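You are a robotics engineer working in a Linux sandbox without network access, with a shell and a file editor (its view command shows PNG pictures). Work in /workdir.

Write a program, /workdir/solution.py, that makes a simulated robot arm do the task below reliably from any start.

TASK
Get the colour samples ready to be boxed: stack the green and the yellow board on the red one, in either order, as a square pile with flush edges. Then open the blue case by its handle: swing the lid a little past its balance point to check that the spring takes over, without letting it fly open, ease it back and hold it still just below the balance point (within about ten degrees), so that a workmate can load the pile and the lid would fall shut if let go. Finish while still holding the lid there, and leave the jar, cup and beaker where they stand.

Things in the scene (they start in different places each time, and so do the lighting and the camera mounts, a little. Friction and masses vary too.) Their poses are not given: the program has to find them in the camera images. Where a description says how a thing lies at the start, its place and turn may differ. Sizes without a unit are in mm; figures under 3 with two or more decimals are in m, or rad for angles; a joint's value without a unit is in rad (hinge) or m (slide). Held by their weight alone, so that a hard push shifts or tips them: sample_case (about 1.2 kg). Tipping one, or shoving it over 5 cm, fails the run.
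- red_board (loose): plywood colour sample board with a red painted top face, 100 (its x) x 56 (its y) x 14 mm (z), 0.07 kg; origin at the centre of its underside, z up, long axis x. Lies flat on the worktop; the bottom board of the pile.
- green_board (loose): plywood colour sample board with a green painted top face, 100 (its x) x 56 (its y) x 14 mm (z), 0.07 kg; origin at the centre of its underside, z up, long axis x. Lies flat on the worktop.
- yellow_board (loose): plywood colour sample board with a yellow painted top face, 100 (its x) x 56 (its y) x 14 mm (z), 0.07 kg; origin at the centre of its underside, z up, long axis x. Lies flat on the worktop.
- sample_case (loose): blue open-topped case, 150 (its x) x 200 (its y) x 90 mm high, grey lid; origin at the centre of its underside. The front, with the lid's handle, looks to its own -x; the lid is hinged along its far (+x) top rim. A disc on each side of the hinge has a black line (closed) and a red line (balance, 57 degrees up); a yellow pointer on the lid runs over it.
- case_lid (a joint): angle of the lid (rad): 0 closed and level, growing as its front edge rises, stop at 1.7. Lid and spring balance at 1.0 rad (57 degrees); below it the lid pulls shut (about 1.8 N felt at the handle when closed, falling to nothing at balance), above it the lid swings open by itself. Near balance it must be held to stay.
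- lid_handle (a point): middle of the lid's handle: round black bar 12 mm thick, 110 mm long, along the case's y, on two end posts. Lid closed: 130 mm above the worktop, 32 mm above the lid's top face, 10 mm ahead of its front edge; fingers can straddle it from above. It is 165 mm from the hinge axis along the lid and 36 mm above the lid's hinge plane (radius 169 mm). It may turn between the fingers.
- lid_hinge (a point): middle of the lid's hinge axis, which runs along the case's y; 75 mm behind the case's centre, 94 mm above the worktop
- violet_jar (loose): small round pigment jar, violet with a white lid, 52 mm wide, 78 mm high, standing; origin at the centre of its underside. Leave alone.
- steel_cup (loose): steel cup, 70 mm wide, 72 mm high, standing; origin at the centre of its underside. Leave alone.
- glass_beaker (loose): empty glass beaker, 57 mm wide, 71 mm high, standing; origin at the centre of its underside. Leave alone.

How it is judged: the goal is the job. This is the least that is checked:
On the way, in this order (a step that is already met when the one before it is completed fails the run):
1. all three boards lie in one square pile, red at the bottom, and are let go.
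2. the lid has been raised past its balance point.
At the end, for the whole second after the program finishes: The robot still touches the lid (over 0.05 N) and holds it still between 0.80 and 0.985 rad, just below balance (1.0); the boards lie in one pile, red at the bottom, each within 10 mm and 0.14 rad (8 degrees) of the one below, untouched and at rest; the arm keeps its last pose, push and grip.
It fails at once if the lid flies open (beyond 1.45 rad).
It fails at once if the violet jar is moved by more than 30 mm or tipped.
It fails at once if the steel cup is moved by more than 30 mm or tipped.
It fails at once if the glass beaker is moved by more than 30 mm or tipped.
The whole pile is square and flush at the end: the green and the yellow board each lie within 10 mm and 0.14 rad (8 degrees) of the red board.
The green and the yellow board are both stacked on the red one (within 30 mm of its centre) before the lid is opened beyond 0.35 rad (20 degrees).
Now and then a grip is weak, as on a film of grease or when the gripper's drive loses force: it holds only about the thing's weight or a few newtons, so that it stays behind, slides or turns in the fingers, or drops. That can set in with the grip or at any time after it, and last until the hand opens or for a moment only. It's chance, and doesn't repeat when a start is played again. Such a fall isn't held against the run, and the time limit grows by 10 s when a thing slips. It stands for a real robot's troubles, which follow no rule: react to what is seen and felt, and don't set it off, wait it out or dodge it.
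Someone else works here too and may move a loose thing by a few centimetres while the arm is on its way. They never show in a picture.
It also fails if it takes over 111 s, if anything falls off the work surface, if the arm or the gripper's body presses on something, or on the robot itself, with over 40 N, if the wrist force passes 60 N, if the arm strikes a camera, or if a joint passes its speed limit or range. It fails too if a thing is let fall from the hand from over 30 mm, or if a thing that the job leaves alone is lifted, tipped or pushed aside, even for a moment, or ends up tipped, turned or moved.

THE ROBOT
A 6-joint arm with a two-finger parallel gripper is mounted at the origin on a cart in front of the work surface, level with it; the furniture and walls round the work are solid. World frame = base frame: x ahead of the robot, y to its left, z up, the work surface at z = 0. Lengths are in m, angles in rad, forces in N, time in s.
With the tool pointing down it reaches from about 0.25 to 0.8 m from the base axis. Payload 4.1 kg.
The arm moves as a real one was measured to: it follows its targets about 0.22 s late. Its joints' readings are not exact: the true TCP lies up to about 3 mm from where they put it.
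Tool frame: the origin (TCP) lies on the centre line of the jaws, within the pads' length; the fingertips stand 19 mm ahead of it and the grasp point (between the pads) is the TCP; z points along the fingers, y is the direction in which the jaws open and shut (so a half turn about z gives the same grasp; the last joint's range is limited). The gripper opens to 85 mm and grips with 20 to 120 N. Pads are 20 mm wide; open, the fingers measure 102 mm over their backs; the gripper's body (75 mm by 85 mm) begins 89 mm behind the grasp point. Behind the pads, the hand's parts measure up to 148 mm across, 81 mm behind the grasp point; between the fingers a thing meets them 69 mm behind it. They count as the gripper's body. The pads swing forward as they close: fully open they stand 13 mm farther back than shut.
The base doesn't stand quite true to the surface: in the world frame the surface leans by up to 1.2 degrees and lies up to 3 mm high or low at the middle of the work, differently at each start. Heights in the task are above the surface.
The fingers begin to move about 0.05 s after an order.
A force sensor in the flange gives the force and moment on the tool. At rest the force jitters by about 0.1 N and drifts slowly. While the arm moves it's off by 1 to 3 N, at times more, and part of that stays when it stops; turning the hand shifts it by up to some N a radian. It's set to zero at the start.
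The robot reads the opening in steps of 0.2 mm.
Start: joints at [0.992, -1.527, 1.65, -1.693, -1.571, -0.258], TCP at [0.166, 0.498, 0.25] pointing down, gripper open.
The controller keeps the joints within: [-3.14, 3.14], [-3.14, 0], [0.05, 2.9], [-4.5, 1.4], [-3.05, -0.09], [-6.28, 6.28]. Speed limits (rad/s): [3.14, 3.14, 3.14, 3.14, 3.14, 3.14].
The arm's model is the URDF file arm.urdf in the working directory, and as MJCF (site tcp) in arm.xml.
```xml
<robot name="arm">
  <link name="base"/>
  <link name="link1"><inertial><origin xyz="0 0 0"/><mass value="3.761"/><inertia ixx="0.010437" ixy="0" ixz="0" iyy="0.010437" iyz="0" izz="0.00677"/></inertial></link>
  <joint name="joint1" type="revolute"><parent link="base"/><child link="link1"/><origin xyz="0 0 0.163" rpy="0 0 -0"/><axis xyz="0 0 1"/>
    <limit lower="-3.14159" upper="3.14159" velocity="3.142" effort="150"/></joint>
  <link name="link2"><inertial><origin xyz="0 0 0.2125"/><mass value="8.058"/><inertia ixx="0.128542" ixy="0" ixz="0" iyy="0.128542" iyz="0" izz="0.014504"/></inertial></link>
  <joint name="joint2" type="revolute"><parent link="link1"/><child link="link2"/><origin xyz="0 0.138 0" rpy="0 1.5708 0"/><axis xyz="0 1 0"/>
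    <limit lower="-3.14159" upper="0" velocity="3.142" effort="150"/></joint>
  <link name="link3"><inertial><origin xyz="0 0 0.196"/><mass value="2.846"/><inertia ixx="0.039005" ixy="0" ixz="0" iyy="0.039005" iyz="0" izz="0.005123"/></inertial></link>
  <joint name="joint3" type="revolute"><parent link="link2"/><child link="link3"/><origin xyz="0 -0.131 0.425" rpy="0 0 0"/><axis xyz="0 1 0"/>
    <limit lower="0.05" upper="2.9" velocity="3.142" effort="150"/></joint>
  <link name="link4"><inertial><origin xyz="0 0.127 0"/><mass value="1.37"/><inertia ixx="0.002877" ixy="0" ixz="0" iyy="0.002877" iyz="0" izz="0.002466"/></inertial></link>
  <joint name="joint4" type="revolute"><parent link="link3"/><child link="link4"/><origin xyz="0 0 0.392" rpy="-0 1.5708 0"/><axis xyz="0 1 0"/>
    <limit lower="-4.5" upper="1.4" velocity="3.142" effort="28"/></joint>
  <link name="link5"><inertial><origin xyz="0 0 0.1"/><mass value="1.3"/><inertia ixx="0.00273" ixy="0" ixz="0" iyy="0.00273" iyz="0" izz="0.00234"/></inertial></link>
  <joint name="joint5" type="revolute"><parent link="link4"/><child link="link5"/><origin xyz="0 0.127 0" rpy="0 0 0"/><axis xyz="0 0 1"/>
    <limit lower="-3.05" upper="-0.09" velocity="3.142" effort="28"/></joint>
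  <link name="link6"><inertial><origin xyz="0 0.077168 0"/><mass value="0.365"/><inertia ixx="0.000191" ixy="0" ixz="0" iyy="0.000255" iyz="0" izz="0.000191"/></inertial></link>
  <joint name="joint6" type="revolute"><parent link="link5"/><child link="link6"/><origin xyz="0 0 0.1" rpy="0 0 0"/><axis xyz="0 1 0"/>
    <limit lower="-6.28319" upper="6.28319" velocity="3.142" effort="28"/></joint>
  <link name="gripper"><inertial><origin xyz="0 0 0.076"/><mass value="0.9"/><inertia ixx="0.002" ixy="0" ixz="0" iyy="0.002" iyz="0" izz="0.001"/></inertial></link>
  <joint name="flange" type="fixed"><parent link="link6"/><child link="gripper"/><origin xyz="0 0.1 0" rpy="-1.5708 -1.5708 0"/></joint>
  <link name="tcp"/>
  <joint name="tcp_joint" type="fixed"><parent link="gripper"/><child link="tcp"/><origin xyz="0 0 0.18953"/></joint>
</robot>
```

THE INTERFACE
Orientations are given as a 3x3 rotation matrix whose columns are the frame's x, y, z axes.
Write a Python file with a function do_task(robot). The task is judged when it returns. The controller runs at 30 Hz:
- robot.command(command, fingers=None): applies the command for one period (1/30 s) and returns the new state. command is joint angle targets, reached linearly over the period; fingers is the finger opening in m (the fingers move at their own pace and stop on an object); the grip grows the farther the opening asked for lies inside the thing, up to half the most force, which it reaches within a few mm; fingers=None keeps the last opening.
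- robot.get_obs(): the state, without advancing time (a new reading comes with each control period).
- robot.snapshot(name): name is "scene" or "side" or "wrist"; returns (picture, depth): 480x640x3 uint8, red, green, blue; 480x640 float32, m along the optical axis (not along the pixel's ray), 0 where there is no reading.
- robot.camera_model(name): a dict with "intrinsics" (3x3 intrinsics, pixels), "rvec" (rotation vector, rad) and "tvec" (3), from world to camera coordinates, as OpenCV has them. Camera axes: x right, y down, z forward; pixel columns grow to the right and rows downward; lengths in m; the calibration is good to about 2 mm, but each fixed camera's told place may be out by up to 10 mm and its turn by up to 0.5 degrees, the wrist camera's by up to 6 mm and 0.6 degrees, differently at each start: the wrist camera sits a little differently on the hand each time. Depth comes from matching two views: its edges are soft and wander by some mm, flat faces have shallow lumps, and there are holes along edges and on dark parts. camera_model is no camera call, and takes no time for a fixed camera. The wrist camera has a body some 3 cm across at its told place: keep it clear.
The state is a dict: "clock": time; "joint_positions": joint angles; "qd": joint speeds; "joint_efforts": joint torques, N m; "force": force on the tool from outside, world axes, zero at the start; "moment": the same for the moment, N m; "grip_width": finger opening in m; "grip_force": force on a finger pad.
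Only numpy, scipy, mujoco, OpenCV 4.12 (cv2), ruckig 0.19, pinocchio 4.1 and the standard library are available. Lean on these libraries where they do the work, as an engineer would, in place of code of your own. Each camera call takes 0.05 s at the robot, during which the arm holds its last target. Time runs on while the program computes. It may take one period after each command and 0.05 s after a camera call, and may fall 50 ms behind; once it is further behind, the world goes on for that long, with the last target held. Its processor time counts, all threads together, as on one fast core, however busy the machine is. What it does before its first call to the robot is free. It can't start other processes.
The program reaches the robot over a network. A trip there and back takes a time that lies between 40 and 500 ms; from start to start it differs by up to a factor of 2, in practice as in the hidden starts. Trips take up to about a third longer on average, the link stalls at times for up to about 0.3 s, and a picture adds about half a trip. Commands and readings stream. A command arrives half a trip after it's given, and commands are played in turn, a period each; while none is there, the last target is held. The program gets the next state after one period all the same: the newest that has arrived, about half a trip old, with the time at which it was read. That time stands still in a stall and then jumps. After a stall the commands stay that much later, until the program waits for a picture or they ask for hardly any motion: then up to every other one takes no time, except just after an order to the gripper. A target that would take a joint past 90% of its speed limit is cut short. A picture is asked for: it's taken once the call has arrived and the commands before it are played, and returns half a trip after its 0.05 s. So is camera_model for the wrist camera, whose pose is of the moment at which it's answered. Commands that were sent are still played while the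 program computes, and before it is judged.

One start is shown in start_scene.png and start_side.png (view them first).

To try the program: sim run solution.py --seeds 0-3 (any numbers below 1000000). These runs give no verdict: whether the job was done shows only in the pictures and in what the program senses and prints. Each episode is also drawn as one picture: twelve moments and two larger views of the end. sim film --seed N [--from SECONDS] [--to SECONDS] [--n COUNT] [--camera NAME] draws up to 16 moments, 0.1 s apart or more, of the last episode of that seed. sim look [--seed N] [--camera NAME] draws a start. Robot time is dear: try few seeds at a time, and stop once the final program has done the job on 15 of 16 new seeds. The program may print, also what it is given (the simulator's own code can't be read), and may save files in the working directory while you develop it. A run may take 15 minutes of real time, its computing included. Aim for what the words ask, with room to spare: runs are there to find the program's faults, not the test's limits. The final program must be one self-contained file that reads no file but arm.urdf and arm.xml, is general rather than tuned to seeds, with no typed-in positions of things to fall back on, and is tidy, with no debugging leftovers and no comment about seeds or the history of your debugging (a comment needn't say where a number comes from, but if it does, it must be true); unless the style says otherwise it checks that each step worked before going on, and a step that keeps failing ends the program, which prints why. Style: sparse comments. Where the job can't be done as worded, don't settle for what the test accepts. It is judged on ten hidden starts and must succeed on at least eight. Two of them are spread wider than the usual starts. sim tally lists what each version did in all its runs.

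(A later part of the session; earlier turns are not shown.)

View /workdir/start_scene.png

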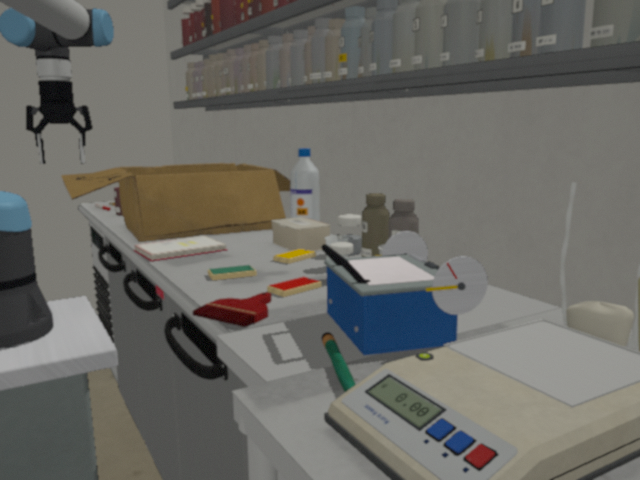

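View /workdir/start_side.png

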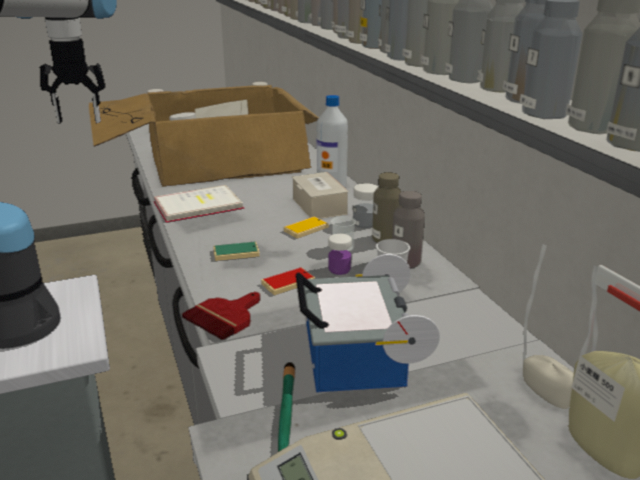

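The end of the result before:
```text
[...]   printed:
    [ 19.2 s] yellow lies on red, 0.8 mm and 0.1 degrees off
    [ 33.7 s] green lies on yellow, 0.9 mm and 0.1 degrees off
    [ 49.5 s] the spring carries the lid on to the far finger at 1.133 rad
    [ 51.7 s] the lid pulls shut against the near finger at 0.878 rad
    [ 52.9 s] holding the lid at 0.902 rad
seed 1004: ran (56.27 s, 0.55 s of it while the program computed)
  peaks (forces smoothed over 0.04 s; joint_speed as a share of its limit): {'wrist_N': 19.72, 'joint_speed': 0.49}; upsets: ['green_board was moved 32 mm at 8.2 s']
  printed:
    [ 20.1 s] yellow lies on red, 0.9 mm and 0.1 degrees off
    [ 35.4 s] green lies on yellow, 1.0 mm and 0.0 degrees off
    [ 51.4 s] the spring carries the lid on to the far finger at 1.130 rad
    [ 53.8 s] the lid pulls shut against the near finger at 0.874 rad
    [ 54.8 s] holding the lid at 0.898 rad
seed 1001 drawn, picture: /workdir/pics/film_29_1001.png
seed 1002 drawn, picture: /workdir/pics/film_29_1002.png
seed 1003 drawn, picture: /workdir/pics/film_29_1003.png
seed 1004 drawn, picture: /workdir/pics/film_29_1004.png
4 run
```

```bash
cd /workdir; sim run solution.py --seeds 1005-1008; for s in 1001 1002 1003 1004 1005 1006 1007 1008; do sim film --seed $s --n 2 --camera side; done; python -c "
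import cv2,glob
print([(f,cv2.imread(f).shape) for f in glob.glob('pics/part*1001*')])"
```

```text
seed 1005: ran (50.76 s, 0.47 s of it while the program computed)
  peaks (forces smoothed over 0.04 s; joint_speed as a share of its limit): {'wrist_N': 9.35, 'joint_speed': 0.5}
  printed:
    [ 18.7 s] green lies on red, 0.9 mm and 0.0 degrees off
    [ 31.2 s] yellow lies on green, 1.1 mm and 0.2 degrees off
    [ 46.3 s] the spring carries the lid on to the far finger at 1.132 rad
    [ 48.5 s] the lid pulls shut against the near finger at 0.876 rad
    [ 49.3 s] holding the lid at 0.901 rad
seed 1006: ran (52.17 s, 0.37 s of it while the program computed)
  peaks (forces smoothed over 0.04 s; joint_speed as a share of its limit): {'wrist_N': 14.5, 'joint_speed': 0.5}; upsets: ['green_board was moved 27 mm at 7.2 s']
  printed:
    [ 19.9 s] green lies on red, 1.0 mm and 0.0 degrees off
    [ 33.0 s] yellow lies on green, 0.9 mm and 0.0 degrees off
    [ 47.7 s] the spring carries the lid on to the far finger at 1.132 rad
    [ 49.9 s] the lid pulls shut against the near finger at 0.877 rad
    [ 50.8 s] holding the lid at 0.900 rad
seed 1007: ran (57.99 s, 0.68 s of it while the program computed)
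  peaks (forces smoothed over 0.04 s; joint_speed as a share of its limit): {'wrist_N': 8.44, 'joint_speed': 0.5}; upsets: ['green_board was moved 19 mm at 2.9 s']
  printed:
    [ 21.8 s] yellow lies on red, 0.8 mm and 0.2 degrees off
    [ 35.9 s] green lies on yellow, 0.6 mm and 0.1 degrees off
    [ 52.8 s] the spring carries the lid on to the far finger at 1.133 rad
    [ 55.3 s] the lid pulls shut against the near finger at 0.878 rad
    [ 56.5 s] holding the lid at 0.902 rad
seed 1008: ran (67.42 s, 0.68 s of it while the program computed)
  peaks (forces smoothed over 0.04 s; joint_speed as a share of its limit): {'wrist_N': 9.5, 'joint_speed': 0.49}; upsets: ['green_board was moved 19 mm at 8.4 s']
  printed:
    [ 17.8 s] stacking: the yellow board slipped out of the fingers
    [ 31.9 s] yellow lies on red, 0.9 mm and 0.2 degrees off
    [ 45.9 s] green lies on yellow, 0.9 mm and 0.1 degrees off
    [ 62.3 s] the spring carries the lid on to the far finger at 1.131 rad
    [ 64.7 s] the lid pulls shut against the near finger at 0.877 rad
    [ 66.0 s] holding the lid at 0.900 rad
seed 1005 drawn, picture: /workdir/pics/film_33_1005.png
seed 1006 drawn, picture: /workdir/pics/film_33_1006.png
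seed 1007 drawn, picture: /workdir/pics/film_33_1007.png
seed 1008 drawn, picture: /workdir/pics/film_33_1008.png
4 run
picture: /workdir/pics/part_1_1001.png
picture: /workdir/pics/part_2_1002.png
picture: /workdir/pics/part_3_1003.png
picture: /workdir/pics/part_4_1004.png
picture: /workdir/pics/part_5_1005.png
picture: /workdir/pics/part_6_1006.png
picture: /workdir/pics/part_7_1007.png
picture: /workdir/pics/part_8_1008.png
[('pics/part_1_1001.png', (450, 1200, 3))]
```

```bash
cd /workdir; cat > mont.py <<'E'
import cv2,glob,sys,numpy as np
ims=[]
for s in sys.argv[1:]:
  p=cv2.imread(glob.glob(f'pics/part_*_{s}.png')[-1]);a,b=p[:,:600],p[:,600:]
  d=np.clip(cv2.absdiff(a,b).astype(int)*4,0,255).astype(np.uint8)
  ims.append(cv2.putText(cv2.resize(np.hstack([x[150:410,180:460] for x in(b,d)]),None,fx=1.9,fy=1.9),s,(5,25),0,.9,(255,0,255),2))
cv2.imwrite('m.png',np.vstack([np.hstack(ims[i:i+2]) for i in range(0,len(ims),2)]))
E
python mont.py 1001 1002 1003 1004 1005 1006 1007 1008
```

View /workdir/m.png

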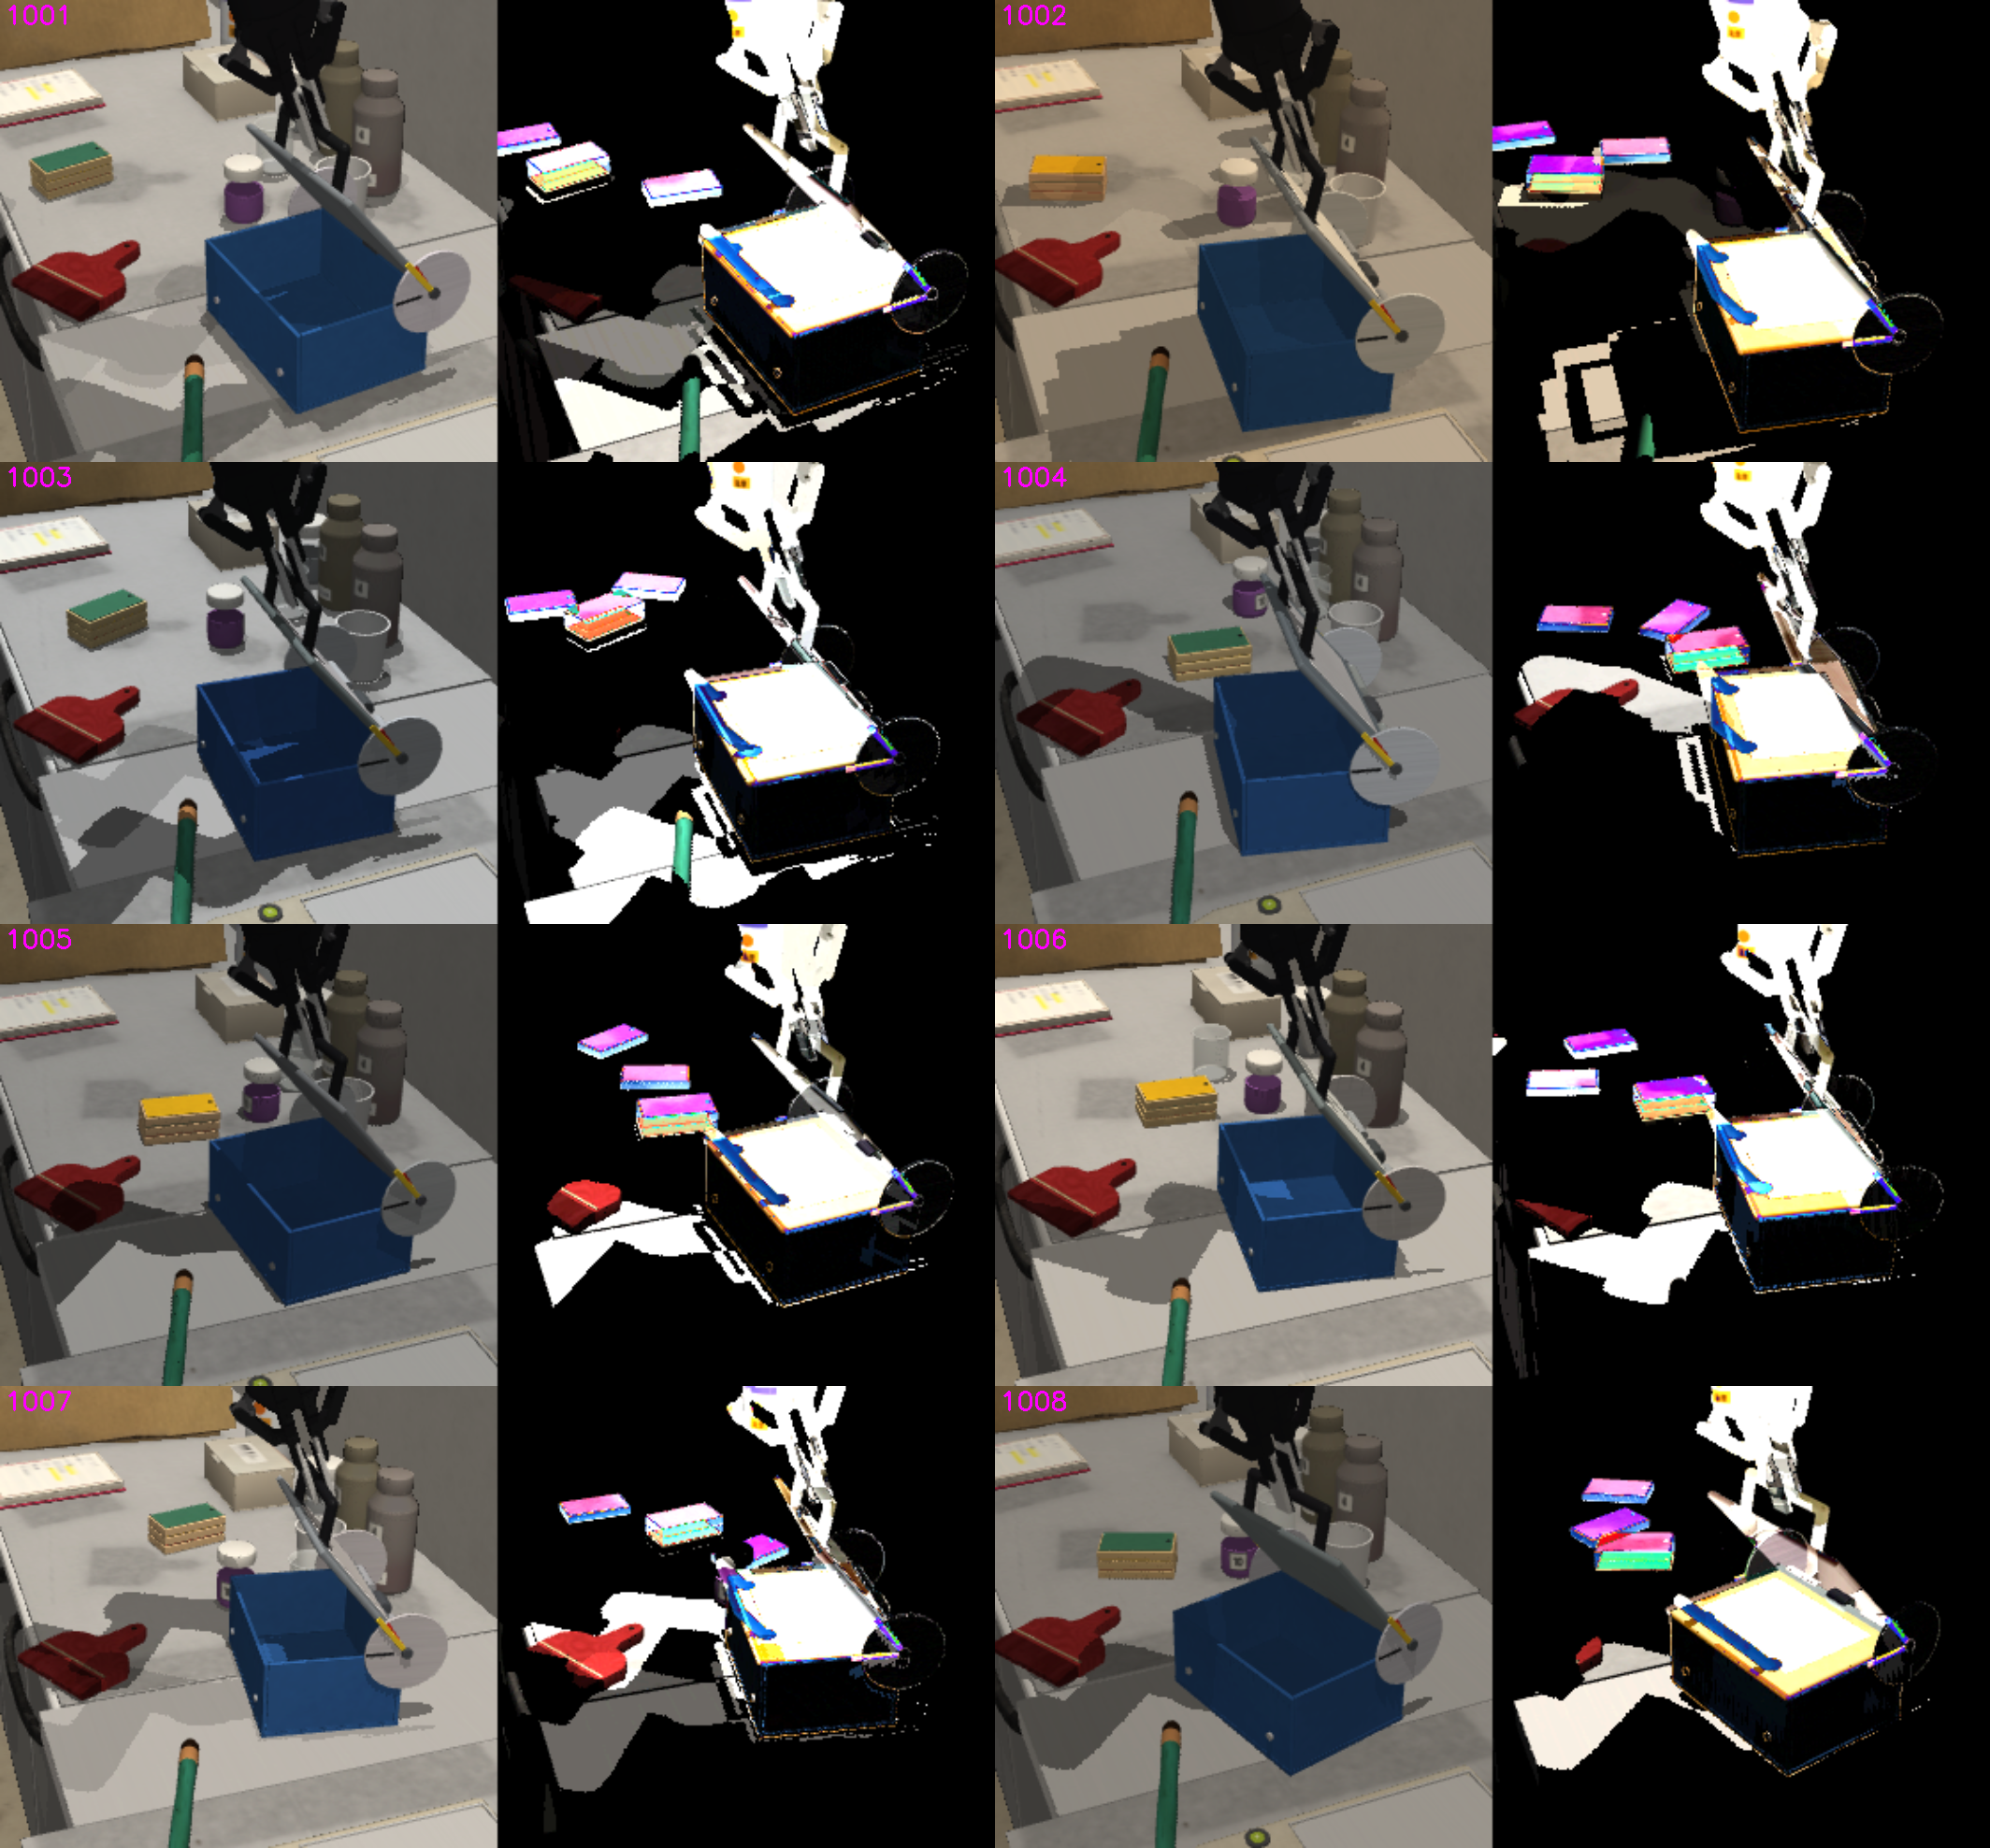

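```bash
cd /workdir; sim run solution.py --seeds 1009-1012 | grep -v drawn; sim run solution.py --seeds 1013-1016 | grep -v drawn; for s in $(seq 1009 1016); do sim film --seed $s --n 2 --camera side >/dev/null; done; python mont.py $(seq 1009 1016)
```

View /workdir/m.png

```text
seed 1009: ran (53.36 s, 0.65 s of it while the program computed)
  peaks (forces smoothed over 0.04 s; joint_speed as a share of its limit): {'wrist_N': 12.91, 'joint_speed': 0.5}; upsets: ['green_board was moved 32 mm at 7.9 s']
  printed:
    [ 20.1 s] yellow lies on red, 0.9 mm and 0.1 degrees off
    [ 32.8 s] green lies on yellow, 1.2 mm and 0.1 degrees off
    [ 48.6 s] the spring carries the lid on to the far finger at 1.133 rad
    [ 50.9 s] the lid pulls shut against the near finger at 0.877 rad
    [ 51.9 s] holding the lid at 0.902 rad
seed 1010: ran (66.22 s, 0.74 s of it while the program computed)
  peaks (forces smoothed over 0.04 s; joint_speed as a share of its limit): {'wrist_N': 8.33, 'joint_speed': 0.49}
  printed:
    [ 17.3 s] stacking: the yellow board slipped out of the fingers
    [ 30.8 s] yellow lies on red, 1.2 mm and 0.1 degrees off
    [ 44.8 s] green lies on yellow, 1.1 mm and 0.1 degrees off
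    [ 61.3 s] the spring carries the lid on to the far finger at 1.133 rad
    [ 63.7 s] the lid pulls shut against the near finger at 0.877 rad
    [ 64.8 s] holding the lid at 0.901 rad
seed 1011: ran (59.22 s, 0.89 s of it while the program computed)
  peaks (forces smoothed over 0.04 s; joint_speed as a share of its limit): {'wrist_N': 11.25, 'joint_speed': 0.47}; upsets: ['green_board was moved 32 mm at 22.1 s']
  printed:
    [ 21.0 s] yellow lies on red, 1.2 mm and 0.1 degrees off
    [ 38.6 s] green lies on yellow, 1.2 mm and 0.0 degrees off
    [ 54.2 s] the spring carries the lid on to the far finger at 1.132 rad
    [ 56.5 s] the lid pulls shut against the near finger at 0.876 rad
    [ 57.8 s] holding the lid at 0.900 rad
seed 1012: ran (53.96 s, 0.48 s of it while the program computed)
  peaks (forces smoothed over 0.04 s; joint_speed as a share of its limit): {'wrist_N': 12.77, 'joint_speed': 0.5}
  printed:
    [ 20.0 s] yellow lies on red, 0.9 mm and 0.0 degrees off
    [ 34.0 s] green lies on yellow, 0.9 mm and 0.0 degrees off
    [ 49.3 s] the spring carries the lid on to the far finger at 1.133 rad
    [ 51.6 s] the lid pulls shut against the near finger at 0.878 rad
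    [ 52.5 s] holding the lid at 0.902 rad
4 run
seed 1013: ran (60.06 s, 0.64 s of it while the program computed)
  peaks (forces smoothed over 0.04 s; joint_speed as a share of its limit): {'wrist_N': 7.47, 'joint_speed': 0.59}; upsets: ['green_board was moved 30 mm at 8.5 s']
  printed:
    [ 23.5 s] green lies on red, 1.0 mm and 0.0 degrees off
    [ 37.9 s] yellow lies on green, 1.0 mm and 0.1 degrees off
    [ 54.9 s] the spring carries the lid on to the far finger at 1.133 rad
    [ 57.3 s] the lid pulls shut against the near finger at 0.877 rad
    [ 58.6 s] holding the lid at 0.900 rad
seed 1014: ran (54.73 s, 0.61 s of it while the program computed)
  peaks (forces smoothed over 0.04 s; joint_speed as a share of its limit): {'wrist_N': 12.28, 'joint_speed': 0.5}
  printed:
    [ 20.7 s] green lies on red, 1.0 mm and 0.1 degrees off
    [ 34.3 s] yellow lies on green, 0.9 mm and 0.2 degrees off
    [ 50.0 s] the spring carries the lid on to the far finger at 1.133 rad
    [ 52.2 s] the lid pulls shut against the near finger at 0.880 rad
    [ 53.3 s] holding the lid at 0.903 rad
seed 1015: ran (58.51 s, 0.72 s of it while the program computed)
  peaks (forces smoothed over 0.04 s; joint_speed as a share of its limit): {'wrist_N': 14.95, 'joint_speed': 0.54}; upsets: ['green_board was moved 29 mm at 8.3 s']
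  printed:
    [ 23.3 s] green lies on red, 0.9 mm and 0.0 degrees off
    [ 37.1 s] yellow lies on green, 0.9 mm and 0.1 degrees off
    [ 53.5 s] the spring carries the lid on to the far finger at 1.132 rad
    [ 55.9 s] the lid pulls shut against the near finger at 0.875 rad
    [ 57.0 s] holding the lid at 0.899 rad
seed 1016: ran (56.98 s, 0.88 s of it while the program computed)
  peaks (forces smoothed over 0.04 s; joint_speed as a share of its limit): {'wrist_N': 10.77, 'joint_speed': 0.54}; upsets: ['green_board was moved 24 mm at 8.5 s']
  printed:
    [ 21.1 s] yellow lies on red, 1.0 mm and 0.2 degrees off
    [ 36.1 s] green lies on yellow, 0.9 mm and 0.0 degrees off
    [ 51.9 s] the spring carries the lid on to the far finger at 1.133 rad
    [ 54.3 s] the lid pulls shut against the near finger at 0.877 rad
    [ 55.5 s] holding the lid at 0.901 rad
4 run
```

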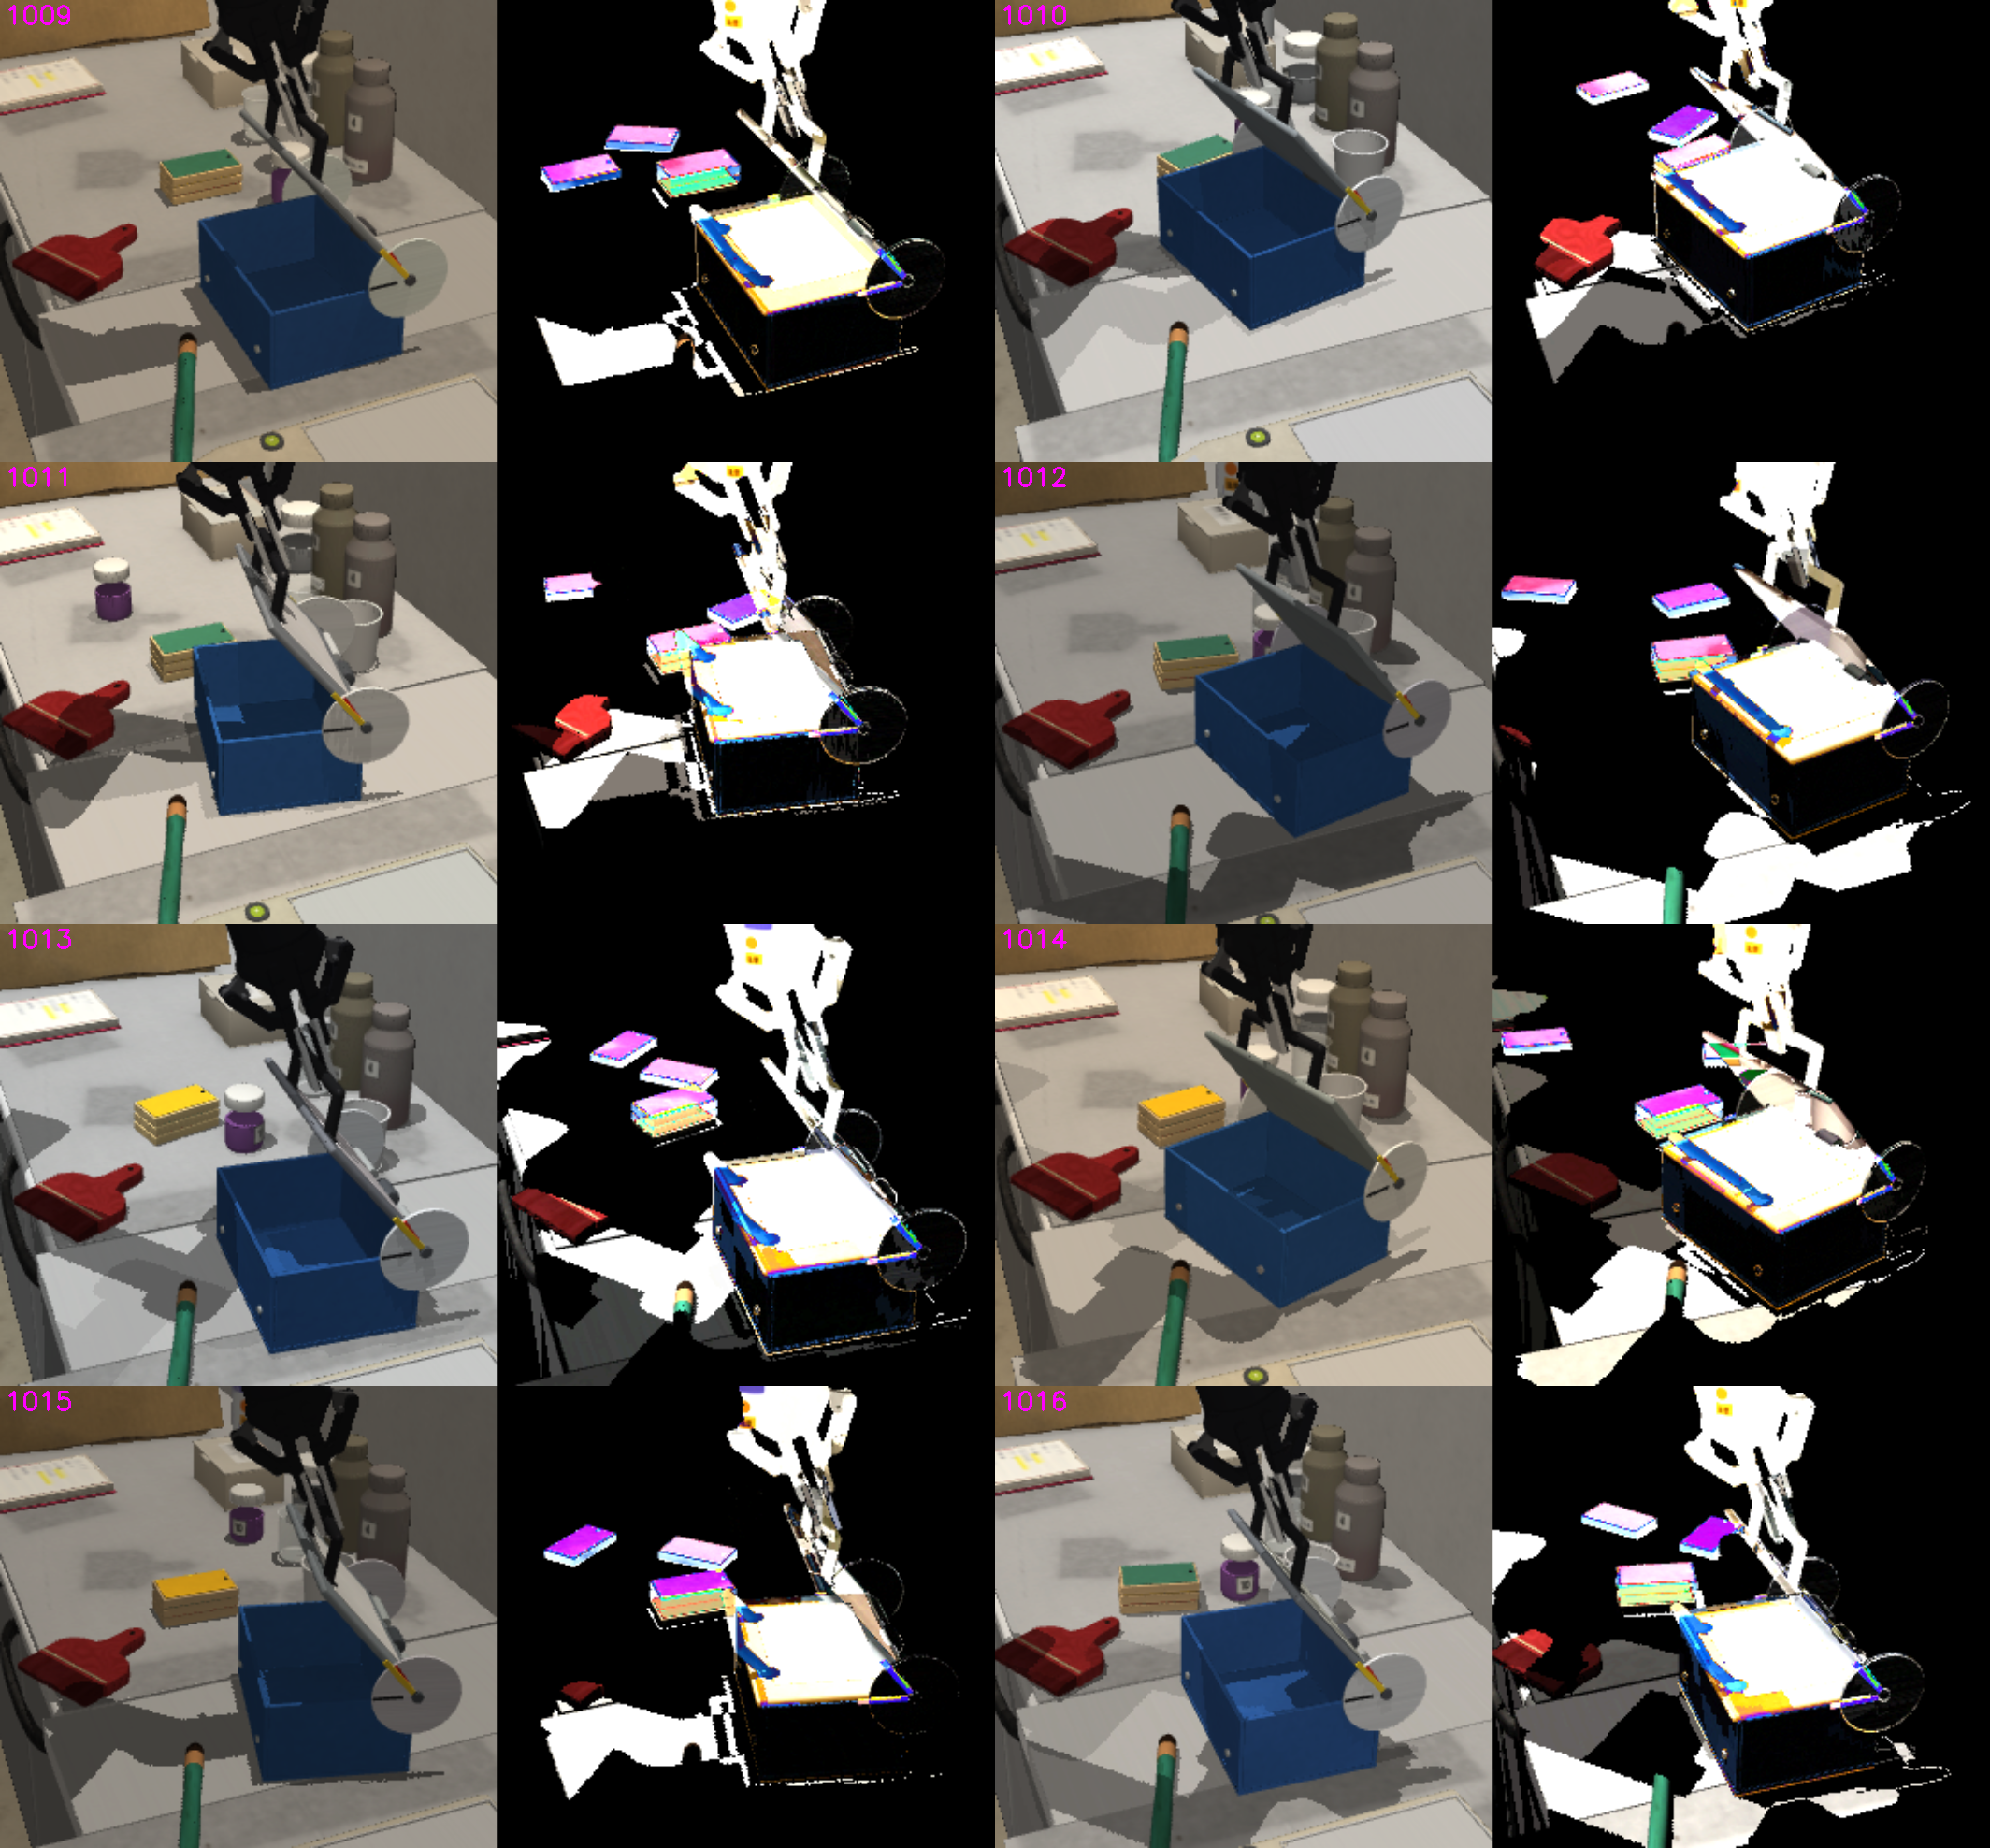

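```bash
cd /workdir; sim tally; rm -rf d __pycache__ a1.py a2.py t[1-6].py p0.py p1.py f[abc].py dev.py tail.py lg.py vw.py u.py mont.py m*.png; ls; grep -n "#" solution.py
```

```text
versions 1-1: 1 runs
version 2, p1.py: 3 runs, on seeds 1-3; peak wrist force 2 N, highest fall 0 mm, largest shift of a thing to be left alone 0 mm
version 3, dev.py: 2 runs, on seeds 1-2; peak wrist force 18 N, highest fall 0 mm, largest shift of a thing to be left alone 0 mm
version 4, dev.py: 2 runs, on seeds 1-2; peak wrist force 12 N, highest fall 0 mm, largest shift of a thing to be left alone 0 mm
version 5, dev.py: 4 runs, on seeds 3-6; peak wrist force 13 N, highest fall 0 mm, largest shift of a thing to be left alone 0 mm
version 6, fa.py: 1 runs, on seeds 6; peak wrist force 11 N, highest fall 25 mm, largest shift of a thing to be left alone 0 mm
version 7, fb.py: 1 runs, on seeds 7; peak wrist force 13 N, highest fall 43 mm, largest shift of a thing to be left alone 0 mm
version 8, fc.py: 1 runs, on seeds 8; peak wrist force 2 N, highest fall 0 mm, largest shift of a thing to be left alone 0 mm
version 9, dev.py: 6 runs, on seeds 11,19,25,27,30,33; peak wrist force 13 N, highest fall 0 mm, largest shift of a thing to be left alone 0 mm
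version 10, fa.py: 1 runs, on seeds 8; peak wrist force 10 N, highest fall 31 mm, largest shift of a thing to be left alone 1 mm
version 11, fb.py: 1 runs, on seeds 7; peak wrist force 13 N, highest fall 41 mm, largest shift of a thing to be left alone 0 mm
version 12, dev.py: 2 runs, on seeds 4,7; peak wrist force 13 N, highest fall 0 mm, largest shift of a thing to be left alone 0 mm
version 13, solution.py as it stands: 16 runs, on seeds 1001-1016; peak wrist force 20 N, highest fall 8 mm, largest shift of a thing to be left alone 0 mm
arm.urdf
arm.xml
pics
solution.py
start_scene.png
start_side.png
19:FIRM = 12.0               # least force of a sound grip
20:TIP_OPEN = 0.006          # fingertips ahead of the TCP, fully open
21:TIP_ON_BOARD = 0.0147     # the same, closed on a board
27:# OpenCV hue, hue tolerance, least saturation
30:GRASP_RISE = TIP_ON_BOARD - BOARD_THICKNESS + 0.003   # TCP above the top face of a held board
31:TALL = 0.05               # taller things are mapped, lower ones are always passed over
38:HAND_LEAN = 0.33          # makes the fingers point at the hinge when the lid is near balance
253:    pose: np.ndarray      # centre of the top face, z up, x along its length
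254:    height: float         # of the top face above the worktop
256:    seen: float           # visible share of the paint
275:        # Take out haze and colour cast: the robot's darkest parts are black and the worktop is grey.
426:        # The pads' tips are a known width apart, which gives their range.
482:        # centre x, half length, half width, front face along the tool's z
496:        self.boards = {}          # as last seen
497:        self.homes = {}           # where each last lay on the worktop
501:        self.in_hand = None       # the held board in the tool frame
505:        self.front_edge = np.inf  # of the worktop, as far as seen
521:    # Looking
540:        pose[0, 3] = min(pose[0, 3], 0.62)   # clear of the shelves
575:        # Its tilt is what makes the worktop lean differently in the two.
597:    # Stacking
734:        # A last look from where the fingers cannot yet press on a board that has slid or dropped.
781:    # The lid
800:        # The bar rolls along the pad that lifts it; a hand that did not give way would drag the case.
```

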